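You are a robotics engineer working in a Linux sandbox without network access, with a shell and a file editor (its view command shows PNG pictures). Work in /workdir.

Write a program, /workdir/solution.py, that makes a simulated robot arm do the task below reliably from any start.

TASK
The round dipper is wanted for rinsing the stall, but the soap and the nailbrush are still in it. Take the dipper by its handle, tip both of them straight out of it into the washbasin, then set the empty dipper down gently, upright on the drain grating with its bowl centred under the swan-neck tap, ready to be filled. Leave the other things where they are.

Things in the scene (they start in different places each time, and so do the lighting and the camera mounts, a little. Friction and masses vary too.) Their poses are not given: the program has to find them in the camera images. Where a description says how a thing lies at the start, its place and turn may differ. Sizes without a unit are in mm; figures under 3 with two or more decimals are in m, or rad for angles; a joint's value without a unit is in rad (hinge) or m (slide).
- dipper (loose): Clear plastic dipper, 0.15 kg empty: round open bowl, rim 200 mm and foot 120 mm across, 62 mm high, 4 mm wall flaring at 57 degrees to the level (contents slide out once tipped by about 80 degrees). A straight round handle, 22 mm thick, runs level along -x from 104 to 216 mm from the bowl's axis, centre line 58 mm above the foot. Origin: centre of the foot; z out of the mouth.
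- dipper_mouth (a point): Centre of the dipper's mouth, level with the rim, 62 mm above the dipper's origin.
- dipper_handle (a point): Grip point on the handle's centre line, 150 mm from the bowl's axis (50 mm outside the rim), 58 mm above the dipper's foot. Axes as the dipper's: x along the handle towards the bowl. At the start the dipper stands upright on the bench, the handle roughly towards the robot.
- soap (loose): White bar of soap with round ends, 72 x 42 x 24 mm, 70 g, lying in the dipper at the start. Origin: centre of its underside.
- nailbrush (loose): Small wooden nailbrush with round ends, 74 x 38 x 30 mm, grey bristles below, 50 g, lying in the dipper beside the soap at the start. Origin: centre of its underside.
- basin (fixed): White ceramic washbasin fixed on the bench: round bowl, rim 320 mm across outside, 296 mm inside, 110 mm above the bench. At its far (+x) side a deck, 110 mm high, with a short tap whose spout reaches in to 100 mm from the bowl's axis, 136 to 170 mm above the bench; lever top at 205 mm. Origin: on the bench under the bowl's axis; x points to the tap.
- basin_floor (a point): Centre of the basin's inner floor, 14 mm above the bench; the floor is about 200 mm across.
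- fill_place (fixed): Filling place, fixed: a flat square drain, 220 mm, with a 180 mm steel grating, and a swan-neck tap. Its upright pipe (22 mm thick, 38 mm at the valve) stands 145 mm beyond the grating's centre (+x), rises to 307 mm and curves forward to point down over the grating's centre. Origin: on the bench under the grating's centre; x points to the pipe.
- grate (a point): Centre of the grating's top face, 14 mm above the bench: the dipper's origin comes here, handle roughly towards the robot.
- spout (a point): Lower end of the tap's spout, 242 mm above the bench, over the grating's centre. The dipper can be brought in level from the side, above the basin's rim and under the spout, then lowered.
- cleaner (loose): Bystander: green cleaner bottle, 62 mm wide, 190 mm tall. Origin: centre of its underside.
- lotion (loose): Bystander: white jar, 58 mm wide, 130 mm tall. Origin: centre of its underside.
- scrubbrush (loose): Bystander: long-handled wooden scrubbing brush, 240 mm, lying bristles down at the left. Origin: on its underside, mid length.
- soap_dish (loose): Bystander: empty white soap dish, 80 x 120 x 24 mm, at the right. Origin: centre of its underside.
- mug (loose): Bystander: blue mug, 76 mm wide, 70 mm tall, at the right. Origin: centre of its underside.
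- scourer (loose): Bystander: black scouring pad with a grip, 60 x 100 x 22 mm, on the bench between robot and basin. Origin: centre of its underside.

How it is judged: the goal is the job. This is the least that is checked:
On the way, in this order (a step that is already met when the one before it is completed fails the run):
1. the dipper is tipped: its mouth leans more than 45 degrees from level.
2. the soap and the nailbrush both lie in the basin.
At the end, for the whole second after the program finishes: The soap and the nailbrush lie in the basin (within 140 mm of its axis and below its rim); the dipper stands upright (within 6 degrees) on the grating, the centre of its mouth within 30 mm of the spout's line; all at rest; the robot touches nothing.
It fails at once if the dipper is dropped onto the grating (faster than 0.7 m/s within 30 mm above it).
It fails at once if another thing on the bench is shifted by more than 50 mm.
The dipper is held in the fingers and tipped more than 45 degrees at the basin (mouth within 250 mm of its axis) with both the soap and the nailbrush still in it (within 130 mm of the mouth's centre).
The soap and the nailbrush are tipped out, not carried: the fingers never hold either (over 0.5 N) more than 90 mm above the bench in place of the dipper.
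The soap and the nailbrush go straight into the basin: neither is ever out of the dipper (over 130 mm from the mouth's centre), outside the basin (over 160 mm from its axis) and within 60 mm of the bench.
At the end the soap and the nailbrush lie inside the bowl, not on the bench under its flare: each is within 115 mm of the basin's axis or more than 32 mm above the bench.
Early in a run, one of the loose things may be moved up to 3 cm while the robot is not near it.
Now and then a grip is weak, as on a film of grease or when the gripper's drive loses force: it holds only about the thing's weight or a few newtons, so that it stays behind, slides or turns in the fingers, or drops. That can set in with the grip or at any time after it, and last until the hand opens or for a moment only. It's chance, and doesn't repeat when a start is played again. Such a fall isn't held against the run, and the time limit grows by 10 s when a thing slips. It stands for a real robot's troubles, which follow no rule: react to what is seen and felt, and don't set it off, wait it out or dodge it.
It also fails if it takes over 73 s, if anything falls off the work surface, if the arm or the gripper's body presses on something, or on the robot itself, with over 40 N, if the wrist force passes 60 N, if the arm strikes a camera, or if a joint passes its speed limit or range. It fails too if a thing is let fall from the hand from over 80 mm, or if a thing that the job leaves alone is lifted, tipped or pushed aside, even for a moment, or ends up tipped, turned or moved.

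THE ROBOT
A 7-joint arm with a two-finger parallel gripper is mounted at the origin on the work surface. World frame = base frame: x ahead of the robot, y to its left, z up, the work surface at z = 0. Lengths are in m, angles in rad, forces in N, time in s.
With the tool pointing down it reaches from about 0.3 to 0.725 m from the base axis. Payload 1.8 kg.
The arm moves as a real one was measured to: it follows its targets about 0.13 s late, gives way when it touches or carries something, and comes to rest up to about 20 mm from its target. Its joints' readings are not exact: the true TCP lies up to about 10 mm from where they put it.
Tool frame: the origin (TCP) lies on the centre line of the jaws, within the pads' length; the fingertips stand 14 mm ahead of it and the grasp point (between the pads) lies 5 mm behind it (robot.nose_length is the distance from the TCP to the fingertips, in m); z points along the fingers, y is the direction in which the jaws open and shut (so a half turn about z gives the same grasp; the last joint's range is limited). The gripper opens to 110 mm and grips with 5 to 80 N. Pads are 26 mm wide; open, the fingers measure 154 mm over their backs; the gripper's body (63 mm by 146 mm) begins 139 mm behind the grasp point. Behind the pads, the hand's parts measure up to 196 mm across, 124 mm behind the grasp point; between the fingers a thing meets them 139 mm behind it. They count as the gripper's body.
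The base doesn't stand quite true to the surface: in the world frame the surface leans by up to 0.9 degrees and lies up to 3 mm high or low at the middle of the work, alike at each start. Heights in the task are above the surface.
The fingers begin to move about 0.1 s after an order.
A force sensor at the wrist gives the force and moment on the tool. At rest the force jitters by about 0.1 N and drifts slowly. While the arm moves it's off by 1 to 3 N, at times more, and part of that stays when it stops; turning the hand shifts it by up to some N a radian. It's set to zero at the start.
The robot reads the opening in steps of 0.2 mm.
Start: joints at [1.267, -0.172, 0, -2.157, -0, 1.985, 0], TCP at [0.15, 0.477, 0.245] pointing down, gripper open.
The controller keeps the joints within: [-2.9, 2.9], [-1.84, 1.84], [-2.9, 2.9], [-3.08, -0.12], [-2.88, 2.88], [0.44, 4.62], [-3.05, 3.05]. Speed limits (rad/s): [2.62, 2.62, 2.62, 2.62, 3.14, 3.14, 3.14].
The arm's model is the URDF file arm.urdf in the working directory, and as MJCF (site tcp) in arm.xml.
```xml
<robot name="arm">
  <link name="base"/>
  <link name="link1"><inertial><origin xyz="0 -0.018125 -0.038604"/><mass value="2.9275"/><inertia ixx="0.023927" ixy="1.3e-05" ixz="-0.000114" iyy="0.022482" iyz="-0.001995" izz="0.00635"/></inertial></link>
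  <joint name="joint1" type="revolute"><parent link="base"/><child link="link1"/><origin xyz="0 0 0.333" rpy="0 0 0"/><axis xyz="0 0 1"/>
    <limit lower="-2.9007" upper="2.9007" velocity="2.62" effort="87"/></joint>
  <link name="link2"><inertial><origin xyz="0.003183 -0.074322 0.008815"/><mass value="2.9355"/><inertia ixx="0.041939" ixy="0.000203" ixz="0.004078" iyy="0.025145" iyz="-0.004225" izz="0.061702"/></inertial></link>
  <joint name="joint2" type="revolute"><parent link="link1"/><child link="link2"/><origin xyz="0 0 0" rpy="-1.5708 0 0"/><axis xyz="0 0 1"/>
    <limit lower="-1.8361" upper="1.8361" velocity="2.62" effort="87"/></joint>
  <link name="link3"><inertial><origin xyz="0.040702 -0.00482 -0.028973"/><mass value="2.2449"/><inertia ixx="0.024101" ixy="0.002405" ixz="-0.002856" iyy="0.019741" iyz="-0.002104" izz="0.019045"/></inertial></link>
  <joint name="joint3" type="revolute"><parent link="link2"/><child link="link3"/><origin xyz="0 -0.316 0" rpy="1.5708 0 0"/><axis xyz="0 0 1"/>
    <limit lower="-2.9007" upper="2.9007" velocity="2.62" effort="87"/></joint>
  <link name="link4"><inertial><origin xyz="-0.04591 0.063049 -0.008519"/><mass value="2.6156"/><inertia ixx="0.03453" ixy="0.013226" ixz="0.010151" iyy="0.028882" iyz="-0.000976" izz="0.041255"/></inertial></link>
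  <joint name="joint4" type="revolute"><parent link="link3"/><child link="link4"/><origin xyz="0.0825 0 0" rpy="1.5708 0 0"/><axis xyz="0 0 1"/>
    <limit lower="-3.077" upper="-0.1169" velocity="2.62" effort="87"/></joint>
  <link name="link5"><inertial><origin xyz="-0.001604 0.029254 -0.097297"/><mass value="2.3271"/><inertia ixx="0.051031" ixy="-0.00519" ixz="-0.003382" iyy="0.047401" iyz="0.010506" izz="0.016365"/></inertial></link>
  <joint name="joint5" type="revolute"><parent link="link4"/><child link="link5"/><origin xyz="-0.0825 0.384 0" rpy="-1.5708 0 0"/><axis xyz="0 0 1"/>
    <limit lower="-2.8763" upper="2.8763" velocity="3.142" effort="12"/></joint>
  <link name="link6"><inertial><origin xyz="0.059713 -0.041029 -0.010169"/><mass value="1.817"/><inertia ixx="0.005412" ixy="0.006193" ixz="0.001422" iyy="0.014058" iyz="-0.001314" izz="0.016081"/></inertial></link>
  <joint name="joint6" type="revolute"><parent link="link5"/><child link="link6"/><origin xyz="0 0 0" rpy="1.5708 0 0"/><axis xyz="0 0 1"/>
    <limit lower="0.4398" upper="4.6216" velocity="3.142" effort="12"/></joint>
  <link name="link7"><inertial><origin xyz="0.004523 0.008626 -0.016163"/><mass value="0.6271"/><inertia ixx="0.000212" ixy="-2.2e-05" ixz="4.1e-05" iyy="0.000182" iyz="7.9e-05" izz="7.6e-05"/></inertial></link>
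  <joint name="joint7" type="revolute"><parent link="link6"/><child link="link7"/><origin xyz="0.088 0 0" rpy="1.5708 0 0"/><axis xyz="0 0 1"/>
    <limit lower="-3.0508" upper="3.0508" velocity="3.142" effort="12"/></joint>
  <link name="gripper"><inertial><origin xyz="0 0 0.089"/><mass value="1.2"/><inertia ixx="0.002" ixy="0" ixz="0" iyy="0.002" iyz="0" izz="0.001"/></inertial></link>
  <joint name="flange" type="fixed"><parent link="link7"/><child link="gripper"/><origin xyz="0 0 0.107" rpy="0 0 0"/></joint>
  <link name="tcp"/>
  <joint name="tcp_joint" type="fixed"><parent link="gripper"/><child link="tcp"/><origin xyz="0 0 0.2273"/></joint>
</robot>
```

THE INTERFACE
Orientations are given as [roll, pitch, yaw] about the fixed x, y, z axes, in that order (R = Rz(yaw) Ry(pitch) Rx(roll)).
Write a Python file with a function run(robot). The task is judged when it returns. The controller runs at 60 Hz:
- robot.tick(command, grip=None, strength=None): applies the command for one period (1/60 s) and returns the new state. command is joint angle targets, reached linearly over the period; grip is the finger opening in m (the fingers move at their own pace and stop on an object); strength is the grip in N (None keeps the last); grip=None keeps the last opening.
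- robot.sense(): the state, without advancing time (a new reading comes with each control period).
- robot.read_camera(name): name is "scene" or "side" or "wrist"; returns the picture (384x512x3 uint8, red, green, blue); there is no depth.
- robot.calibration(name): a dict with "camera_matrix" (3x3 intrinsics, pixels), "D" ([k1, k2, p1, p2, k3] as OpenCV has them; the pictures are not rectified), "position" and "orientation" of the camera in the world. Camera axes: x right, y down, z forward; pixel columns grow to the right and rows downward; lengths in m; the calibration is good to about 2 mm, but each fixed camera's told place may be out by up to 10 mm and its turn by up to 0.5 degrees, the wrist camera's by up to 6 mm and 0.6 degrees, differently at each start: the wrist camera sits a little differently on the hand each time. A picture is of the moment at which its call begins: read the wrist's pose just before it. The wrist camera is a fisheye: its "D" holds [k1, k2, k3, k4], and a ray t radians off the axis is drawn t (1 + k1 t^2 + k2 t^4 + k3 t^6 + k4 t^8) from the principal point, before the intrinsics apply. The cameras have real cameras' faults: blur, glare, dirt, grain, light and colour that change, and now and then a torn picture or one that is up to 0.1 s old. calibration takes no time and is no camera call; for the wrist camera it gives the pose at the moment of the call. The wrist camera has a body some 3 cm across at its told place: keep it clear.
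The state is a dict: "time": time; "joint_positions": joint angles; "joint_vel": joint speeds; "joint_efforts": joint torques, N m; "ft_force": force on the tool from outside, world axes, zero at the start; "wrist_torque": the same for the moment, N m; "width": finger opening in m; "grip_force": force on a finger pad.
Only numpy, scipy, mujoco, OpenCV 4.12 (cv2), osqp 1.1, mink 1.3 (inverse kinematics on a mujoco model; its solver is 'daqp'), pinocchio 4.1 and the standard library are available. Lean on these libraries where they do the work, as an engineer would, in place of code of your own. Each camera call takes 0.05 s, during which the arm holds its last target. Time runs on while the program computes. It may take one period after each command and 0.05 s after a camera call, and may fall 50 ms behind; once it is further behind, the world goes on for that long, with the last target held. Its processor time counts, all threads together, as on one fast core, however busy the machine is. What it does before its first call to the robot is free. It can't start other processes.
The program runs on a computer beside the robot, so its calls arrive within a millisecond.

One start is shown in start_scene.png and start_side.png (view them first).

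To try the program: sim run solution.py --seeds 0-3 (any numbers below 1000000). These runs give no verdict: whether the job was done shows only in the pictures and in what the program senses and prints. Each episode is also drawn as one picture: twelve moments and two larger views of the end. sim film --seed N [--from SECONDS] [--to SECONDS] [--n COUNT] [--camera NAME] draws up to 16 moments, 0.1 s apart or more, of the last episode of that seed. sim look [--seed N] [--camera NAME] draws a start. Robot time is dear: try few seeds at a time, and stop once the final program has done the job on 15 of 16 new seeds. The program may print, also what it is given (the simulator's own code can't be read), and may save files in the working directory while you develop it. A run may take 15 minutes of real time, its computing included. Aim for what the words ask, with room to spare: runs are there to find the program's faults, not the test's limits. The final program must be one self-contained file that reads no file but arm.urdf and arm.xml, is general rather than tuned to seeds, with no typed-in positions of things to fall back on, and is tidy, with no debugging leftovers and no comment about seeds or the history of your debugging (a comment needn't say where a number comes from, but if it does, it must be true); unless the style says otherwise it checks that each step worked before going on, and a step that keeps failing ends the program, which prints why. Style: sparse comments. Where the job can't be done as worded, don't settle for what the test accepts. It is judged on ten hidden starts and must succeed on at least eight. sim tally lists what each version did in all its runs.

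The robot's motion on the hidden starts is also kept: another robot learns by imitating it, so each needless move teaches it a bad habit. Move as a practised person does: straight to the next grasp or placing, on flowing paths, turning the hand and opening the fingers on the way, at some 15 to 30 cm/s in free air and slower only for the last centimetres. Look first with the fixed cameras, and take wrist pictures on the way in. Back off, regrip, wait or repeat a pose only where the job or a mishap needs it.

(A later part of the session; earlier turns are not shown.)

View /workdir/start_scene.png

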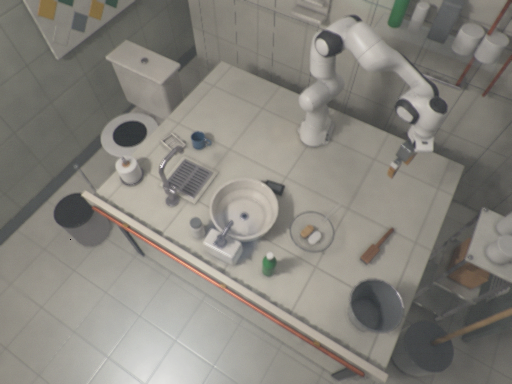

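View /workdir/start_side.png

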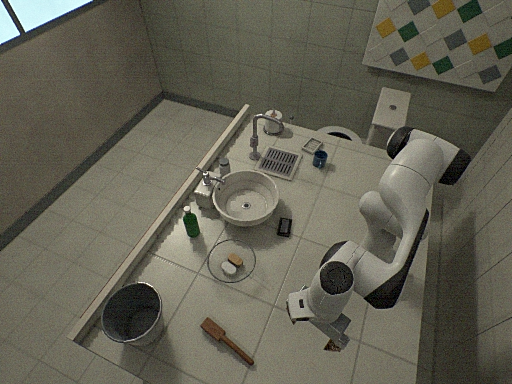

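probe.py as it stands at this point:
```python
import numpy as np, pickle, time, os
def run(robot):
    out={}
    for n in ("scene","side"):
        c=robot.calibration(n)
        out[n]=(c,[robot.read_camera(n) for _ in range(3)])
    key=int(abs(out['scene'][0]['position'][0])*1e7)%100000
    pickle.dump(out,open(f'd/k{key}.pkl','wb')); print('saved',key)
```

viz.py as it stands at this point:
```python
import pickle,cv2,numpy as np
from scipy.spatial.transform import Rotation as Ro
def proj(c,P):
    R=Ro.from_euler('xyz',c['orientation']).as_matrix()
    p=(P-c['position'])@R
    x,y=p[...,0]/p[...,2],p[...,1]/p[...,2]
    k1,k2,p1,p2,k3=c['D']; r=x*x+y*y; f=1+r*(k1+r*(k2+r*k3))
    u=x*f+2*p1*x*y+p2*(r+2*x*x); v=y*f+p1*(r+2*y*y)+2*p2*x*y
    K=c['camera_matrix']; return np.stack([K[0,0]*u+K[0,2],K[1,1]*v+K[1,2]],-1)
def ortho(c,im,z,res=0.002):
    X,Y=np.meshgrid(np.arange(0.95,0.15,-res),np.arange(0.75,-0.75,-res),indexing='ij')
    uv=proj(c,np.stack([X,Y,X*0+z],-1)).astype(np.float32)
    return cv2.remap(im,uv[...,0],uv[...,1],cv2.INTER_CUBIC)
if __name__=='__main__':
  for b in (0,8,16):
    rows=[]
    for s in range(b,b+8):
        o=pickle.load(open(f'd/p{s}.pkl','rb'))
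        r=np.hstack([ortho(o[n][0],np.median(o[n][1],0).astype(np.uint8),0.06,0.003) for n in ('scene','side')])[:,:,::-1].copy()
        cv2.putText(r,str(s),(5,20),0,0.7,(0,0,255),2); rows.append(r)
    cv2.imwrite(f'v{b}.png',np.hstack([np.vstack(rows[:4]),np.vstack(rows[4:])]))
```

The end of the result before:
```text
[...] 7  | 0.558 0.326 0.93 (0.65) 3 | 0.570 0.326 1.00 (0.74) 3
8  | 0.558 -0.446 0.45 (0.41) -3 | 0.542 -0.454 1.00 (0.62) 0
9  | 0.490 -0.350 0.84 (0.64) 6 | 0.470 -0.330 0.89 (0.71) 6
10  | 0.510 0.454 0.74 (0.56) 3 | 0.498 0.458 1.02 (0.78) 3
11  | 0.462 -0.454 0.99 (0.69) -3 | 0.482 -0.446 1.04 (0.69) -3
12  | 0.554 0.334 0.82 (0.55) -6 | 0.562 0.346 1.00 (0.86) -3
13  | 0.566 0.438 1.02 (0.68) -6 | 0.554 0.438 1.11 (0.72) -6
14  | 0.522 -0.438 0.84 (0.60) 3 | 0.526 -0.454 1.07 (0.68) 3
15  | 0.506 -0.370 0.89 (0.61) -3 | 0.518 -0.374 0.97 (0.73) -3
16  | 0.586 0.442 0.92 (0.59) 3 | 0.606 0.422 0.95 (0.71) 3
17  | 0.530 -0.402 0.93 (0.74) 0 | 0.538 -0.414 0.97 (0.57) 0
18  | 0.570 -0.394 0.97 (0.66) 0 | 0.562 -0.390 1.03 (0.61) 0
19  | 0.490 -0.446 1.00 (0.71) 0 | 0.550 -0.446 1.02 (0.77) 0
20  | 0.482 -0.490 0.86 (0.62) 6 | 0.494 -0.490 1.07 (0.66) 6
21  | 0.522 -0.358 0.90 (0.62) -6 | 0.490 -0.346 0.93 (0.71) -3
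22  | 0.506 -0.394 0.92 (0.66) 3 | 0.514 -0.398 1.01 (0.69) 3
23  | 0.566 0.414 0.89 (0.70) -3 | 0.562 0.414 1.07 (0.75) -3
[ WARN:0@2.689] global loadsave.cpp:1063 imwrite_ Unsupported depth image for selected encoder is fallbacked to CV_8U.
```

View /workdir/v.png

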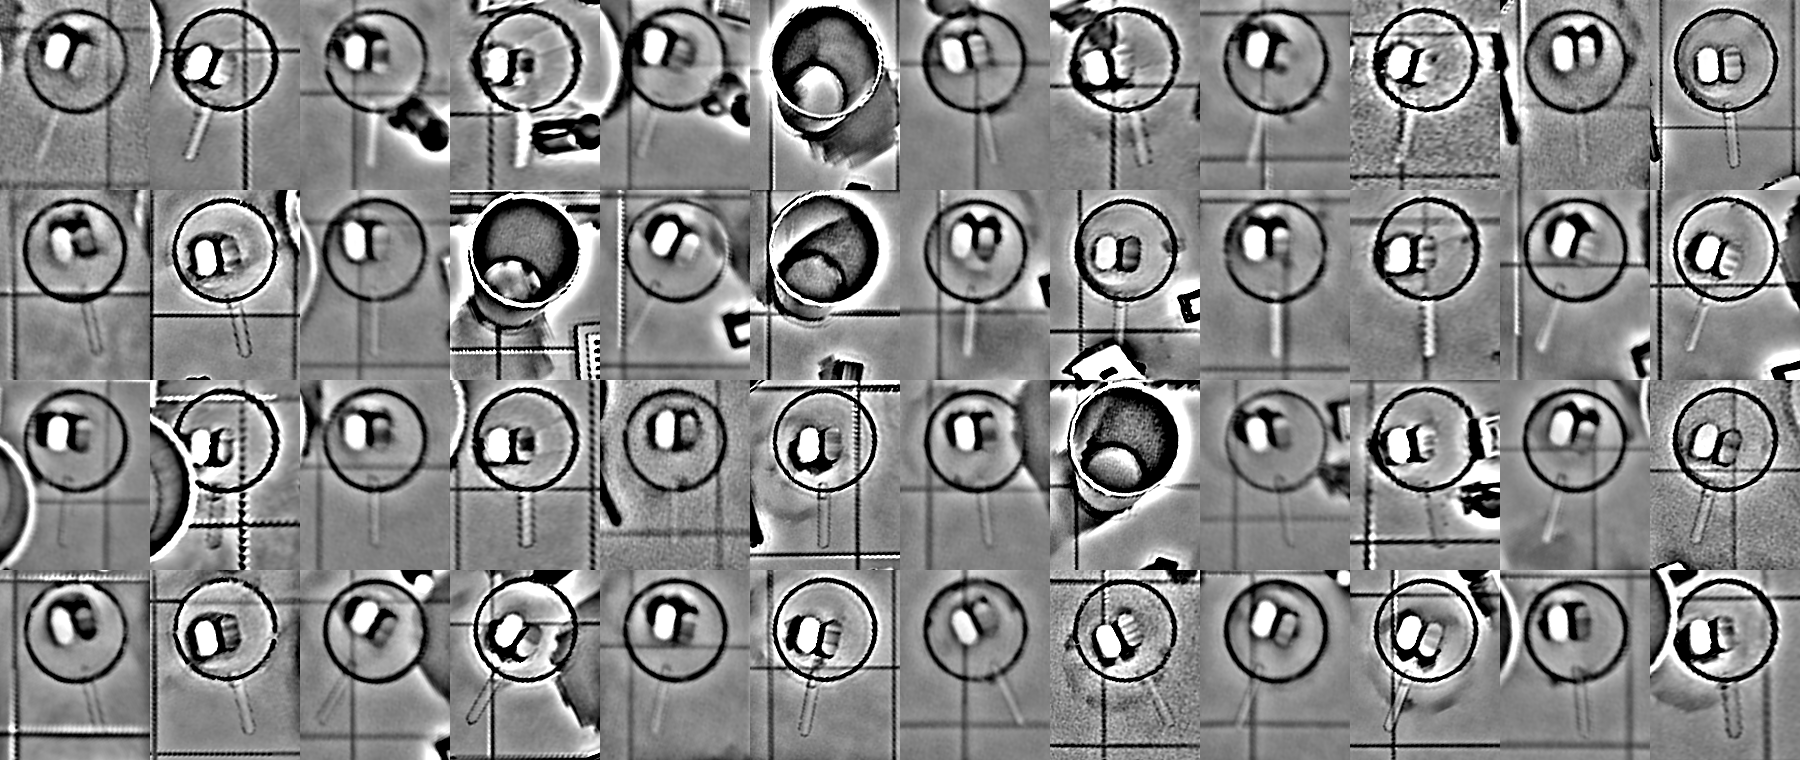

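```bash
cd /workdir; cat > kin.py <<'E'
import numpy as np,mujoco,mink,time
from scipy.spatial.transform import Rotation as Ro, Slerp
m=mujoco.MjModel.from_xml_path('arm.xml')
q0=np.array([1.267,-0.172,0,-2.157,0,1.985,0])
def sim(tilt,d,dy,b,g,pyaw,pitch,gy,pc,verbose=False):
    cfg=mink.Configuration(m);cfg.update(q0)
    ft=mink.FrameTask('tcp','site',1.,.3,lm_damping=1e-3); pt=mink.PostureTask(m,np.array(pc)); pt.set_target(np.array([0,0,0,-2.2,0,2.2,0]))
    lim=[mink.ConfigurationLimit(m,min_distance_from_limits=.05)]
    s=np.sign(d[1]-b[1]); T=Ro.from_euler('xyz',[180,-tilt,0],degrees=True)
    def P(x,y,z,r,p,yw):
        R=Ro.from_euler('xyz',[r,p,yw],degrees=True);return np.array([x,y,z])+R.apply([-.145,0,-.01]),R*T
    t=cfg.get_transform_frame_to_world('tcp','site')
    W=[(t.translation(),Ro.from_matrix(t.rotation().as_matrix())),P(*d,.18,0,0,dy),P(*d,.06,0,0,dy),P(*d,.2,0,0,dy),P(b[0]-.03,b[1]-s*.03,.21,0,0,pyaw*s),P(b[0]-.03,b[1]-s*.03,.21,-s*50,pitch/3,pyaw*s),P(b[0]-.03,b[1]-s*.03,.19,-s*108,pitch,pyaw*s),P(b[0]-.03,b[1]-s*.03,.21,-s*50,pitch/3,pyaw*s),P(b[0]-.03,b[1]-s*.06,.21,0,0,pyaw*s),P(*g,.2,0,0,-gy*s),P(*g,.076,0,0,-gy*s)]
    Q=[];err=0;dm=9
    for (p0,r0),(p1,r1) in zip(W,W[1:]):
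        sl=Slerp([0,1],Ro.concatenate([r0,r1]))
        for u in np.linspace(0,1,50):
            ft.set_target(mink.SE3.from_rotation_and_translation(mink.SO3.from_matrix(sl(u).as_matrix()),p0+(p1-p0)*u))
            cfg.integrate_inplace(mink.solve_ik(cfg,[ft,pt],1.,'daqp',1e-5,limits=lim),1.)
            Q.append(cfg.q.copy());err=max(err,np.linalg.norm(ft.compute_error(cfg)[:3]))
            w=cfg.data.body('link6').xpos; dm=min(dm,np.hypot(w[0],w[1]))
        if verbose: print(cfg.q.round(2),cfg.data.body('link6').xpos.round(2),cfg.data.body('link4').xpos.round(2))
    Q=np.array(Q); mg=np.minimum(Q-m.jnt_range[:,0],m.jnt_range[:,1]-Q).min(0)
    return mg,abs(np.diff(Q,axis=0)).sum(0),err,dm
C=[((.53,-.21),15,(.55,.11),(.51,.49)),((.456,.29),5,(.54,-.02),(.48,-.34)),((.59,.23),25,(.51,-.12),(.47,-.45)),((.52,-.47),0,(.57,.06),(.55,.36)),((.646,-.256),0,(.52,0),(.56,.34)),((.53,.21),20,(.64,-.07),(.53,-.41)),((.46,-.21),-25,(.53,.11),(.47,.4))]
if __name__=='__main__':
  pc=[.001,.001,.01,.001,.001,.001,.001]
  for tilt in (0,10,18):
    for pyaw in (-25,-10,10):
      for pitch in (10,25):
        r=[sim(tilt,*c,pyaw,pitch,15,pc) for c in C]
        print(tilt,pyaw,pitch,np.min([x[0] for x in r],0).round(2),np.mean([x[1] for x in r],0).round(1),round(max(x[2] for x in r),4),round(min(x[3] for x in r),2))
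  for c in C[:3]: sim(10,*c,-10,20,15,pc,True);print()
E
time python kin.py
```

```text
0 -25 10 [1.65 0.8  2.88 0.22 1.83 0.35 2.  ] [4.  5.  0.1 3.5 1.8 3.9 3.1] 0.0005 0.17
0 -25 25 [1.65 0.82 2.88 0.22 1.77 0.38 2.1 ] [4.  4.7 0.1 3.4 1.9 3.8 3. ] 0.0005 0.17
0 -10 10 [1.65 0.82 2.88 0.22 1.73 0.54 1.88] [4.2 4.7 0.1 2.9 2.  3.5 3.6] 0.0005 0.17
0 -10 25 [1.65 0.82 2.88 0.22 1.67 0.56 2.1 ] [4.3 4.4 0.1 2.7 2.2 3.5 3. ] 0.0005 0.17
0 10 10 [1.65 0.82 2.88 0.21 1.48 0.74 1.69] [4.5 4.7 0.1 2.7 2.5 3.5 5.1] 0.0005 0.17
0 10 25 [1.65 0.82 2.88 0.22 1.39 0.74 2.04] [4.5 4.2 0.1 2.3 2.7 3.3 4.4] 0.0005 0.17
10 -25 10 [1.65 0.7  2.88 0.06 1.8  0.47 1.91] [4.2 5.4 0.1 3.5 2.3 4.3 3.6] 0.0006 0.14
10 -25 25 [1.65 0.7  2.88 0.06 1.76 0.51 1.91] [4.2 5.1 0.1 3.4 2.4 4.2 3.6] 0.0006 0.14
10 -10 10 [1.65 0.7  2.88 0.06 1.66 0.64 1.88] [4.5 5.2 0.1 2.9 2.7 3.9 4.2] 0.0006 0.14
10 -10 25 [1.65 0.7  2.88 0.06 1.61 0.67 1.91] [4.5 4.8 0.1 2.8 2.8 3.9 3.6] 0.0006 0.14
10 10 10 [1.65 0.7  2.73 0.05 1.35 0.81 1.66] [4.9 5.3 0.2 2.7 3.5 4.1 5.9] 0.0018 0.14
10 10 25 [1.65 0.7  2.88 0.06 1.27 0.84 1.91] [4.8 4.6 0.1 2.3 3.7 3.8 5.1] 0.0006 0.14
18 -25 10 [1.65 0.47 1.86 0.05 1.61 0.56 1.57] [4.6 5.8 0.6 3.5 3.6 4.6 4.6] 0.0028 0.12
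18 -25 25 [1.65 0.47 1.86 0.05 1.61 0.61 1.57] [4.6 5.5 0.6 3.4 3.7 4.5 4.8] 0.0028 0.12
18 -10 10 [1.65 0.47 1.86 0.05 1.6  0.72 1.57] [5.  5.7 0.6 2.9 4.1 4.3 5.2] 0.0028 0.12
18 -10 25 [1.65 0.47 1.86 0.05 1.55 0.76 1.57] [5.  5.2 0.6 2.7 4.2 4.2 4.8] 0.0028 0.12
18 10 10 [1.38 0.05 0.81 0.05 0.05 0.57 0.05] [7.4 7.9 3.9 2.8 7.3 6.6 8.3] 1.1622 0.12
18 10 25 [1.65 0.47 1.86 0.05 1.15 0.92 1.57] [6.1 5.4 1.6 2.3 5.6 4.8 6.3] 0.0411 0.12
[-0.63 -0.31 -0.01 -2.53  0.18  2.33 -1.02] [ 0.27 -0.2   0.49] [-0.01  0.01  0.66]
[-0.6  -0.06 -0.01 -2.63  0.3   2.67 -1.13] [ 0.28 -0.2   0.37] [ 0.05 -0.04  0.65]
[-0.63 -0.34 -0.01 -2.5   0.17  2.27 -1.01] [ 0.27 -0.2   0.51] [-0.02  0.01  0.66]
[ 0.3  -0.64  0.01 -2.74 -0.02  2.27  0.15] [0.24 0.08 0.51] [-0.12 -0.04  0.64]
[-0.29 -0.31 -0.01 -2.56  0.82  1.79 -0.72] [ 0.32 -0.1   0.48] [-0.02  0.    0.66]
[-0.58  0.4   0.   -2.45  1.17  1.22 -0.88] [ 0.33 -0.21  0.25] [ 0.17 -0.11  0.59]
[-0.29 -0.31 -0.   -2.56  0.82  1.79 -0.72] [ 0.32 -0.1   0.48] [-0.02  0.    0.66]
[ 0.38 -0.6   0.01 -2.71 -0.04  2.28  0.24] [0.24 0.1  0.51] [-0.1  -0.04  0.64]
[ 0.92  0.01  0.01 -2.14 -0.14  2.28  0.76] [0.27 0.36 0.51] [0.05 0.07 0.65]
[ 0.91  0.2   0.01 -2.25 -0.2   2.58  0.82] [0.27 0.36 0.38] [0.09 0.11 0.63]

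[ 0.78 -0.48  0.01 -2.69 -0.15  2.34  0.8 ] [0.2  0.2  0.49] [-0.05 -0.05  0.65]
[ 0.75 -0.19  0.01 -2.8  -0.27  2.73  0.92] [0.21 0.2  0.37] [0.01 0.01 0.66]
[ 0.79 -0.51  0.01 -2.66 -0.14  2.28  0.79] [0.2  0.2  0.51] [-0.06 -0.06  0.65]
[-0.05 -0.75 -0.   -2.81 -0.03  2.23  0.14] [ 0.22 -0.01  0.51] [-0.15  0.01  0.62]
[ 0.51 -0.22  0.01 -2.45 -0.7   1.65  0.84] [0.32 0.18 0.49] [0.01 0.01 0.66]
[ 0.77  0.48  0.   -2.29 -1.01  1.12  0.84] [0.31 0.3  0.25] [0.16 0.15 0.58]
[ 0.51 -0.22  0.01 -2.45 -0.7   1.65  0.84] [0.32 0.18 0.49] [0.01 0.01 0.66]
[-0.14 -0.74 -0.01 -2.8  -0.01  2.24  0.04] [ 0.22 -0.03  0.51] [-0.15  0.02  0.62]
[-0.76 -0.4  -0.01 -2.57  0.11  2.32 -0.58] [ 0.23 -0.22  0.51] [-0.03  0.03  0.66]
[-0.74 -0.14 -0.01 -2.7   0.19  2.7  -0.66] [ 0.23 -0.22  0.38] [ 0.03 -0.03  0.66]

[ 0.34 -0.28  0.   -2.52  0.02  2.42 -0.11] [0.32 0.12 0.48] [-0.01 -0.    0.66]
[ 0.35 -0.02  0.   -2.62  0.04  2.77 -0.13] [0.32 0.12 0.36] [0.07 0.03 0.65]
[ 0.34 -0.31  0.   -2.49  0.02  2.36 -0.11] [0.32 0.12 0.5 ] [-0.02 -0.01  0.66]
[-0.37 -0.78 -0.01 -2.82  0.04  2.21 -0.22] [ 0.2  -0.08  0.51] [-0.15  0.06  0.62]
[ 0.29 -0.44  0.01 -2.68 -0.82  1.77  0.71] [0.28 0.09 0.48] [-0.06 -0.02  0.65]
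[ 0.61  0.34  0.   -2.56 -1.12  1.23  0.94] [0.29 0.21 0.25] [0.15 0.11 0.6 ]
[ 0.3  -0.44  0.01 -2.68 -0.82  1.77  0.71] [0.28 0.09 0.48] [-0.06 -0.02  0.65]
[-0.45 -0.73 -0.01 -2.79  0.05  2.23 -0.32] [ 0.2  -0.1   0.51] [-0.13  0.06  0.62]
[-0.94 -0.16 -0.01 -2.33  0.15  2.3  -0.78] [ 0.23 -0.32  0.51] [ 0.02 -0.03  0.66]
[-0.92  0.06 -0.01 -2.44  0.22  2.63 -0.86] [ 0.24 -0.32  0.39] [ 0.06 -0.08  0.64]


real	0m7.686s
user	0m8.239s
sys	0m0.043s
```

```bash
cd /workdir; cat > solution.py <<'E'
"""Tip the soap and nailbrush out of the dipper into the basin, then stand the dipper under the tap."""
from collections import deque

import cv2
import mink
import mujoco
import numpy as np
from scipy.spatial.transform import Rotation

cv2.setNumThreads(1)
DT = 1 / 60
ARM_LAG = 0.13
RIM_RADIUS, RIM_Z, HANDLE_Z = 0.100, 0.062, 0.058
GRIP_REACH = 0.145
BASIN_RADIUS, BASIN_Z = 0.154, 0.110
GRATE_Z = 0.014
CARRY_Z = 0.195
TOOL_LEAN = np.radians(6)
TOOL = Rotation.from_euler("xyz", [np.pi, -TOOL_LEAN, 0]).as_matrix()
GRIP_DEPTH = 0.008
RES = 0.004
BENCH_X, BENCH_Y = np.arange(0.15, 0.95, RES), np.arange(-0.75, 0.75, RES)


class Failure(Exception):
    pass


def rot(rpy):
    return Rotation.from_euler("xyz", rpy).as_matrix()


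def blur(image, sigma):
    return cv2.GaussianBlur(image, (0, 0), sigma)


class View:
    def __init__(self, robot, name, frames=1):
        cal = robot.calibration(name)
        self.K, self.D = cal["camera_matrix"], cal["D"]
        self.position, self.R = np.array(cal["position"]), rot(cal["orientation"])
        shots = [robot.read_camera(name) for _ in range(frames)]
        if frames == 3:
            a, b, c = shots
            shots = [np.maximum(np.minimum(a, b), np.minimum(np.maximum(a, b), c))]
        self.rgb = shots[0]
        self.grey = np.log(cv2.cvtColor(self.rgb.astype(np.float32), cv2.COLOR_RGB2GRAY) + 8)

    def pixels(self, origin, R, xs, ys):
        A = (self.R.T @ np.c_[R[:, :2], origin - self.position]).astype(np.float32)
        xs, ys = xs.astype(np.float32)[:, None], ys.astype(np.float32)[None]
        x, y, z = (a[0] * xs + a[1] * ys + a[2] for a in A)
        z = np.maximum(z, 1e-3)
        x, y = x / z, y / z
        r2 = x * x + y * y + 1e-12
        D, K = self.D.tolist(), self.K.tolist()
        if len(D) == 4:
            t = np.arctan(np.sqrt(r2))
            t2 = np.minimum(t * t, 0.6)
            f = t * (1 + t2 * (D[0] + t2 * (D[1] + t2 * (D[2] + t2 * D[3])))) / np.sqrt(r2)
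            u, v = x * f, y * f
        else:
            f = 1 + r2 * (D[0] + r2 * (D[1] + r2 * D[4]))
            u = x * f + 2 * D[2] * x * y + D[3] * (r2 + 2 * x * x)
            v = y * f + 2 * D[3] * x * y + D[2] * (r2 + 2 * y * y)
        return K[0][0] * u + K[0][2], K[1][1] * v + K[1][2]

    def plan(self, origin, xs, ys, R=np.eye(3), image=None):
        u, v = self.pixels(np.asarray(origin), R, xs, ys)
        return cv2.remap(self.grey if image is None else image, u, v, cv2.INTER_LINEAR, borderMode=cv2.BORDER_REPLICATE)


def ring_score(plan, radius, sign, res=RES):
    g = sign * blur(plan, 1.0)
    xx, yy, xy = (cv2.Sobel(g, -1, a, b, scale=0.25) for a, b in ((0, 2), (2, 0), (1, 1)))
    weight = (xx + yy > 0) / (np.hypot(xx - yy, 2 * xy) + 0.02)
    n = int(radius / res) + 3
    x, y = np.mgrid[-n:n + 1, -n:n + 1]
    band = np.exp(-(np.hypot(x, y) - radius / res) ** 2)
    band /= band.sum()
    angle = 2 * np.arctan2(y, x)
    return (cv2.filter2D(weight * (xx - yy), -1, band * np.cos(angle), borderType=cv2.BORDER_CONSTANT)
            + cv2.filter2D(weight * 2 * xy, -1, band * np.sin(angle), borderType=cv2.BORDER_CONSTANT))


def agreed_peak(scores):
    slack = np.ones((9, 9), np.uint8)
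    total = sum(cv2.dilate(s, slack) for s in scores)
    total = blur(total, 1.0)
    i, j = np.unravel_index(total.argmax(), total.shape)
    i0, j0 = max(i - 6, 0), max(j - 6, 0)
    found = []
    for s in scores:
        window = s[i0:i + 7, j0:j + 7]
        a, b = np.unravel_index(window.argmax(), window.shape)
        found.append([BENCH_X[i0 + a], BENCH_Y[j0 + b], window[a, b]])
    return np.array(found)


def slot_score(plan, yaws, res=RES):
    fine = plan - blur(plan, 0.006 / res)
    fine /= np.sqrt(blur(fine * fine, 0.012 / res) + 0.01 ** 2)
    n = int(0.125 / res)
    i, j = np.mgrid[-n:n + 1, -n:n + 1] * res
    maps = []
    for yaw in yaws:
        x, y = i * np.cos(yaw) + j * np.sin(yaw), j * np.cos(yaw) - i * np.sin(yaw)
        columns = np.clip((0.032 - abs(abs(y) - 0.043)) / res + 0.5, 0, 1)
        rows = np.where(abs(x) < 0.081, 1.0, np.where(abs(x) < 0.099, -0.7, 0))
        kernel = -columns * rows * np.cos(2 * np.pi * x / 0.018)
        maps.append(cv2.filter2D(fine, -1, kernel / abs(kernel).sum()))
    return np.max(maps, 0)


def handle_profile(view, centre, yaws):
    radii = np.arange(0.116, 0.21, 0.004)
    out = []
    for yaw in yaws:
        strip = view.plan([*centre, HANDLE_Z], -radii, np.arange(-0.018, 0.019, 0.003), rot([0, 0, yaw]))
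        strip = cv2.blur(strip, (1, 5))
        mid = strip[:, 5:8].mean(1)
        out.append(np.tanh(np.minimum(mid - strip[:, 1:4].mean(1), mid - strip[:, 9:12].mean(1)) / 0.02).mean())
    return np.array(out)


def survey(views):
    def maps(z, score):
        return [score(v.plan([0, 0, z], BENCH_X, BENCH_Y)) for v in views]
    basin = agreed_peak(maps(BASIN_Z, lambda p: ring_score(p, BASIN_RADIUS, -1)))
    grate = agreed_peak(maps(GRATE_Z, lambda p: slot_score(p, np.radians(np.arange(-12, 13, 4)))))
    rims = maps(RIM_Z, lambda p: ring_score(p, RIM_RADIUS, 1))
    for view, rim in zip(views, rims):
        rgb = blur(view.plan([0, 0, 0.03], BENCH_X, BENCH_Y, image=view.rgb).astype(np.float32), 1.5) + 8
        warm = np.log(rgb[..., 0] / rgb[..., 2])
        warm = cv2.dilate(warm - cv2.blur(warm, (61, 61)), np.ones((21, 21), np.uint8))
        rim *= np.clip(warm / 0.2, 0.3, 1)
    dipper = agreed_peak(rims)
    yaws = np.radians(np.arange(-50, 51, 1.5))
    profile = sum(handle_profile(v, d[:2], yaws) for v, d in zip(views, dipper))
    return basin, grate, dipper, yaws[profile.argmax()], profile


def ease(u):
    u = np.clip(u, 0, 1)
    return u * u * u * (10 - 15 * u + 6 * u * u)


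class Arm:
    def __init__(self, robot, model):
        self.robot = robot
        self.state = robot.sense()
        self.ik = mink.Configuration(model, self.state["joint_positions"])
        self.fk = mujoco.MjData(model)
        self.model = model
        self.task = mink.FrameTask("tcp", "site", 1.0, 0.3, lm_damping=1e-3)
        self.posture = mink.PostureTask(model, np.array([1, 1, 10, 1, 1, 1, 1]) * 1e-3)
        self.posture.set_target(np.array([0, 0, 0, -2.2, 0, 2.2, 0]))
        self.limits = [mink.ConfigurationLimit(model, min_distance_from_limits=0.06),
                       mink.VelocityLimit(model, {f"joint{i + 1}": 2.0 for i in range(7)})]
        self.base = self.pose()
        self.strokes = []
        self.clock = 0.0
        self.history = deque([(self.state["time"] - 1, self.ik.q.copy())], maxlen=30)
        self.trim = np.zeros(7)
        self.trimming = True
        self.grip = self.strength = None

    def pose(self):
        self.fk.qpos[:] = self.state["joint_positions"]
        mujoco.mj_kinematics(self.model, self.fk)
        R = self.fk.site("tcp").xmat.reshape(3, 3) @ TOOL.T
        return np.r_[self.fk.site("tcp").xpos - GRIP_DEPTH * (R @ TOOL[:, 2]), Rotation.from_matrix(R).as_euler("xyz")]

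    def goal(self):
        return self.base + sum(step for step, _, _ in self.strokes)

    def target(self):
        return self.base + sum(step * ease((self.clock - t0) / span) for step, t0, span in self.strokes)

    def add(self, span, after=0.0, **to):
        step, goal = np.zeros(6), self.goal()
        for name, value in to.items():
            i = ("x", "y", "z", "roll", "pitch", "yaw").index(name)
            step[i] = value - goal[i]
        self.strokes.append((step, self.clock + after, span))

    def remaining(self):
        return max((t0 + span - self.clock for _, t0, span in self.strokes), default=0)

    def halt(self):
        self.base, self.strokes = self.target(), []

    def step(self, periods=1):
        self.clock += DT * periods
        pose = self.target()
        R = rot(pose[3:]) @ TOOL
        self.task.set_target(mink.SE3.from_rotation_and_translation(mink.SO3.from_matrix(R), pose[:3] + GRIP_DEPTH * R[:, 2]))
        self.ik.integrate_inplace(mink.solve_ik(self.ik, [self.task, self.posture], DT * periods, "daqp", 1e-5, limits=self.limits), DT * periods)
        self.state = self.robot.tick(self.ik.q + self.trim, self.grip, self.strength)
        self.history.append((self.state["time"], self.ik.q.copy()))
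        if self.trimming:
            times, qs = zip(*self.history)
            due = np.array([np.interp(self.state["time"] - ARM_LAG, times, q) for q in np.transpose(qs)])
            self.trim = np.clip(self.trim + 2.5 * DT * (due - self.state["joint_positions"]), -0.06, 0.06)

    def run(self, seconds=None):
        for _ in range(round((self.remaining() if seconds is None else seconds) / DT)):
            self.step()

    def look(self, name="wrist"):
        self.step(2)
        view = View(self.robot, name)
        self.clock += DT * 2
        return view


MODEL = mujoco.MjModel.from_xml_path("arm.xml")


def run(robot):
    views = [View(robot, n, 3) for n in ("scene", "side")]
    basin, grate, dipper, yaw, _ = survey(views)
    basin, grate, dipper = basin[:, :2].mean(0), grate[1, :2], dipper[:, :2].mean(0)
    print(basin, grate, dipper, yaw)
    arm = Arm(robot, MODEL)
    x, y = dipper - GRIP_REACH * np.array([np.cos(yaw), np.sin(yaw)])
    span = 0.9 + np.hypot(x - arm.base[0], y - arm.base[1]) / 0.4
    arm.grip = 0.075
    arm.add(0.7 * span, x=min(x, 0.35))
    arm.add(span, y=y, yaw=yaw, pitch=0, roll=0)
    arm.add(0.6 * span, 0.4 * span, x=x)
    arm.add(1.9, span - 0.7, z=HANDLE_Z)
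    arm.run(span - 0.4)
    for _ in range(6):
        arm.look(); arm.run(0.2)
    arm.run(); arm.run(0.2)
    arm.look()
    arm.trimming = False
    arm.grip, arm.strength = 0.0, 70
    arm.run(1.0)
    arm.look()
    arm.trimming = True
    side = np.sign(dipper[1] - basin[1])
    pyaw = -side * 0.15
    mouth = basin + [-0.03, -side * 0.03]
    def at(rpy, c, z):
        p = np.r_[c, z] - GRIP_REACH * rot(rpy)[:, 0]
        return dict(zip(("x", "y", "z", "roll", "pitch", "yaw"), [*p, *rpy]))
    p = at([0, 0, pyaw], mouth, 0.21)
    arm.add(1.2, z=0.21)
    arm.add(1.3, 0.6, x=p["x"])
    arm.add(1.8, 0.75, y=p["y"], yaw=pyaw)
    arm.run(0.6); arm.look(); arm.run(0.6); arm.look()
    arm.run(arm.remaining() - 0.5); arm.look()
    arm.add(2.6, **at([-side * np.radians(105), 0.3, pyaw], mouth, 0.19))
    for _ in range(8):
        arm.run(0.35); arm.look()
    arm.look("scene"); arm.look("side")
    arm.add(1.8, **p)
    arm.run(1.3)
    gyaw = 0.4 * np.arctan2(grate[1], grate[0])
    g = at([0, 0, gyaw], grate, CARRY_Z)
    arm.add(2.0, **g)
    for _ in range(6):
        arm.run(0.3); arm.look()
    arm.add(1.2, z=GRATE_Z + HANDLE_Z + 0.02)
    arm.run(0.6); arm.look(); arm.run(0.3)
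    arm.add(2.0, z=GRATE_Z + HANDLE_Z - 0.02)
    arm.run(0.4)
    f0 = arm.state["ft_force"][2]
    while arm.remaining() > 0 and arm.state["ft_force"][2] - f0 < 3:
        arm.step()
    arm.halt(); arm.trimming = False
    arm.run(0.2); arm.look()
    arm.grip = 0.06
    arm.run(0.6)
    arm.add(1.0, z=0.17)
    arm.run(); arm.look(); arm.look("scene"); arm.look("side")
E
cat > rec.txt <<'E'

_run = run
class _Rec:
    def __init__(s, r): s.r=r; s.log=[]; s.pics=[]; s.cal={}; s.st=None; s.nose_length=r.nose_length
    def tick(s,c,g=None,f=None):
        s.st=s.r.tick(c,g,f); s.log.append((np.array(c),g,s.st)); return s.st
    def sense(s): s.st=s.r.sense(); return s.st
    def calibration(s,n): s.cal[n]=s.r.calibration(n); return s.cal[n]
    def read_camera(s,n):
        st=s.r.sense(); im=s.r.read_camera(n); s.pics.append((n,s.cal[n],im,st)); return im
def run(robot):
    import pickle
    r=_Rec(robot)
    try: _run(r)
    finally:
        key=int(abs(r.cal['scene']['position'][0])*1e7)%100000
        pickle.dump((r.log,r.pics),open(f'd/k{key}.pkl','wb')); print('saved',key)
E
cat > go.sh <<'E'
cat solution.py $2 rec.txt > dev.py
sim run dev.py --seeds $1 > log; cat log
python - <<'P'
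import re,os
for b in re.split(r'(?m)^seed ',open('log').read())[1:]:
    k=re.search(r'saved (\d+)',b)
    if k: os.rename(f'd/k{k[1]}.pkl',f'd/r{b.split(":")[0]}.pkl')
P
E
cat > tsurvey.py <<'E'
from solution import *
import pickle,time
class Fake:
    def __init__(s,o): s.o=o; s.i=0
    def calibration(s,n): return s.o[n][0]
    def read_camera(s,n): s.i+=1; return s.o[n][1][s.i%len(s.o[n][1])]
if __name__=='__main__':
  np.set_printoptions(precision=3,suppress=True,linewidth=200)
  for s in range(24):
    f=Fake(pickle.load(open(f'd/p{s}.pkl','rb')));t=time.time()
    b,g,d,y,p=survey([View(f,n,3) for n in ('scene','side')])
    k=p.argmax();q=p.copy();q[max(0,k-4):k+5]=-9
    print(s,b.ravel(),g.ravel(),d.ravel(),'%.0f %.2f %.2f t%.2f'%(np.degrees(y),p.max(),q.max(),time.time()-t))
E
python tsurvey.py
```

```text
0 [0.546 0.106 0.602 0.55  0.114 0.52 ] [0.514 0.486 0.597 0.518 0.486 0.761] [ 0.526 -0.218  0.536  0.53  -0.21   0.641] -20 1.89 0.11 t0.10
1 [0.578 0.062 0.539 0.562 0.058 0.553] [0.554 0.362 0.742 0.522 0.358 0.818] [ 0.534 -0.462  0.466  0.518 -0.47   0.657] -2 1.99 -0.24 t0.10
2 [ 0.534 -0.106  0.491  0.546 -0.11   0.567] [0.502 0.254 0.665 0.514 0.246 0.798] [ 0.518 -0.398  0.496  0.534 -0.402  0.553] -20 1.71 0.02 t0.10
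3 [0.542 0.098 0.56  0.538 0.094 0.669] [0.57  0.438 0.734 0.55  0.438 0.891] [ 0.626 -0.282  0.536  0.622 -0.29   0.626] 10 1.84 0.47 t0.10
4 [0.546 0.05  0.515 0.55  0.058 0.421] [0.522 0.398 0.742 0.53  0.406 0.798] [ 0.542 -0.294  0.557  0.546 -0.282  0.644] -14 1.96 0.07 t0.10
5 [ 0.578 -0.018  0.609  0.578 -0.006  0.521] [ 0.502 -0.39   0.766  0.486 -0.374  0.816] [0.514 0.434 0.598 0.514 0.446 0.684] 6 1.71 -0.10 t0.10
6 [0.63  0.006 0.455 0.622 0.006 0.402] [ 0.598 -0.33   0.718  0.59  -0.33   0.724] [0.534 0.274 0.631 0.53  0.278 0.701] 12 1.33 0.95 t0.10
7 [0.57  0.006 0.577 0.582 0.006 0.655] [0.558 0.326 0.784 0.57  0.326 0.848] [ 0.582 -0.29   0.524  0.602 -0.29   0.631] -0 1.76 -0.10 t0.10
8 [ 0.574 -0.066  0.533  0.554 -0.074  0.655] [ 0.558 -0.446  0.335  0.542 -0.454  0.873] [0.586 0.238 0.434 0.566 0.23  0.461] -26 1.50 0.14 t0.10
9 [ 0.538 -0.026  0.495  0.538 -0.014  0.381] [ 0.49  -0.35   0.734  0.49  -0.334  0.727] [0.458 0.29  0.576 0.454 0.298 0.626] -5 1.86 -0.53 t0.10
10 [0.562 0.074 0.572 0.55  0.082 0.523] [0.526 0.458 0.58  0.498 0.458 0.882] [ 0.586 -0.286  0.544  0.574 -0.274  0.622] 2 1.27 -0.02 t0.10
11 [ 0.514 -0.122  0.579  0.53  -0.114  0.6  ] [ 0.462 -0.454  0.854  0.482 -0.446  0.914] [0.586 0.226 0.615 0.602 0.234 0.712] -18 1.42 -0.41 t0.10
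12 [ 0.542 -0.002  0.495  0.534  0.006  0.697] [0.554 0.334 0.705 0.526 0.35  0.824] [ 0.646 -0.258  0.552  0.646 -0.254  0.625] -26 0.54 0.01 t0.10
13 [0.582 0.09  0.547 0.57  0.09  0.609] [0.566 0.438 0.698 0.554 0.438 0.825] [ 0.534 -0.226  0.565  0.526 -0.226  0.708] 1 1.78 0.06 t0.10
14 [ 0.574 -0.102  0.544  0.578 -0.114  0.679] [ 0.522 -0.438  0.634  0.526 -0.454  0.846] [0.534 0.45  0.57  0.538 0.438 0.671] -0 1.65 -0.15 t0.10
15 [0.578 0.002 0.516 0.57  0.002 0.645] [ 0.522 -0.378  0.685  0.518 -0.374  0.744] [0.538 0.314 0.541 0.526 0.314 0.643] 8 1.07 0.19 t0.10
16 [0.65  0.078 0.491 0.65  0.054 0.669] [0.586 0.438 0.776 0.57  0.418 0.826] [ 0.534 -0.354  0.358  0.538 -0.386  0.653] 10 0.32 0.16 t0.10
17 [ 0.63  -0.066  0.569  0.618 -0.07   0.57 ] [ 0.546 -0.406  0.769  0.538 -0.414  0.82 ] [0.53  0.214 0.591 0.518 0.21  0.721] -17 1.84 -0.17 t0.10
18 [ 0.582 -0.042  0.443  0.566 -0.034  0.395] [ 0.57  -0.394  0.835  0.562 -0.39   0.899] [0.618 0.27  0.605 0.602 0.274 0.596] 15 0.95 0.14 t0.10
19 [ 0.566 -0.086  0.534  0.586 -0.086  0.636] [ 0.49  -0.446  0.832  0.514 -0.446  0.839] [0.614 0.246 0.643 0.634 0.246 0.685] -30 0.52 0.26 t0.10
20 [ 0.526 -0.122  0.572  0.534 -0.122  0.629] [ 0.482 -0.49   0.717  0.494 -0.49   0.785] [0.558 0.346 0.622 0.558 0.346 0.711] -11 1.15 -0.14 t0.10
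21 [ 0.578 -0.018  0.553  0.558 -0.014  0.558] [ 0.522 -0.358  0.831  0.49  -0.346  0.785] [0.542 0.338 0.527 0.53  0.338 0.608] 26 1.87 -0.09 t0.10
22 [ 0.554 -0.082  0.541  0.558 -0.086  0.602] [ 0.506 -0.394  0.773  0.514 -0.398  0.858] [0.59  0.35  0.601 0.594 0.346 0.718] -20 0.65 -0.18 t0.10
23 [0.59  0.082 0.601 0.586 0.078 0.643] [0.566 0.414 0.78  0.562 0.414 0.794] [ 0.57  -0.206  0.576  0.57  -0.214  0.619] 6 1.21 0.47 t0.10
```

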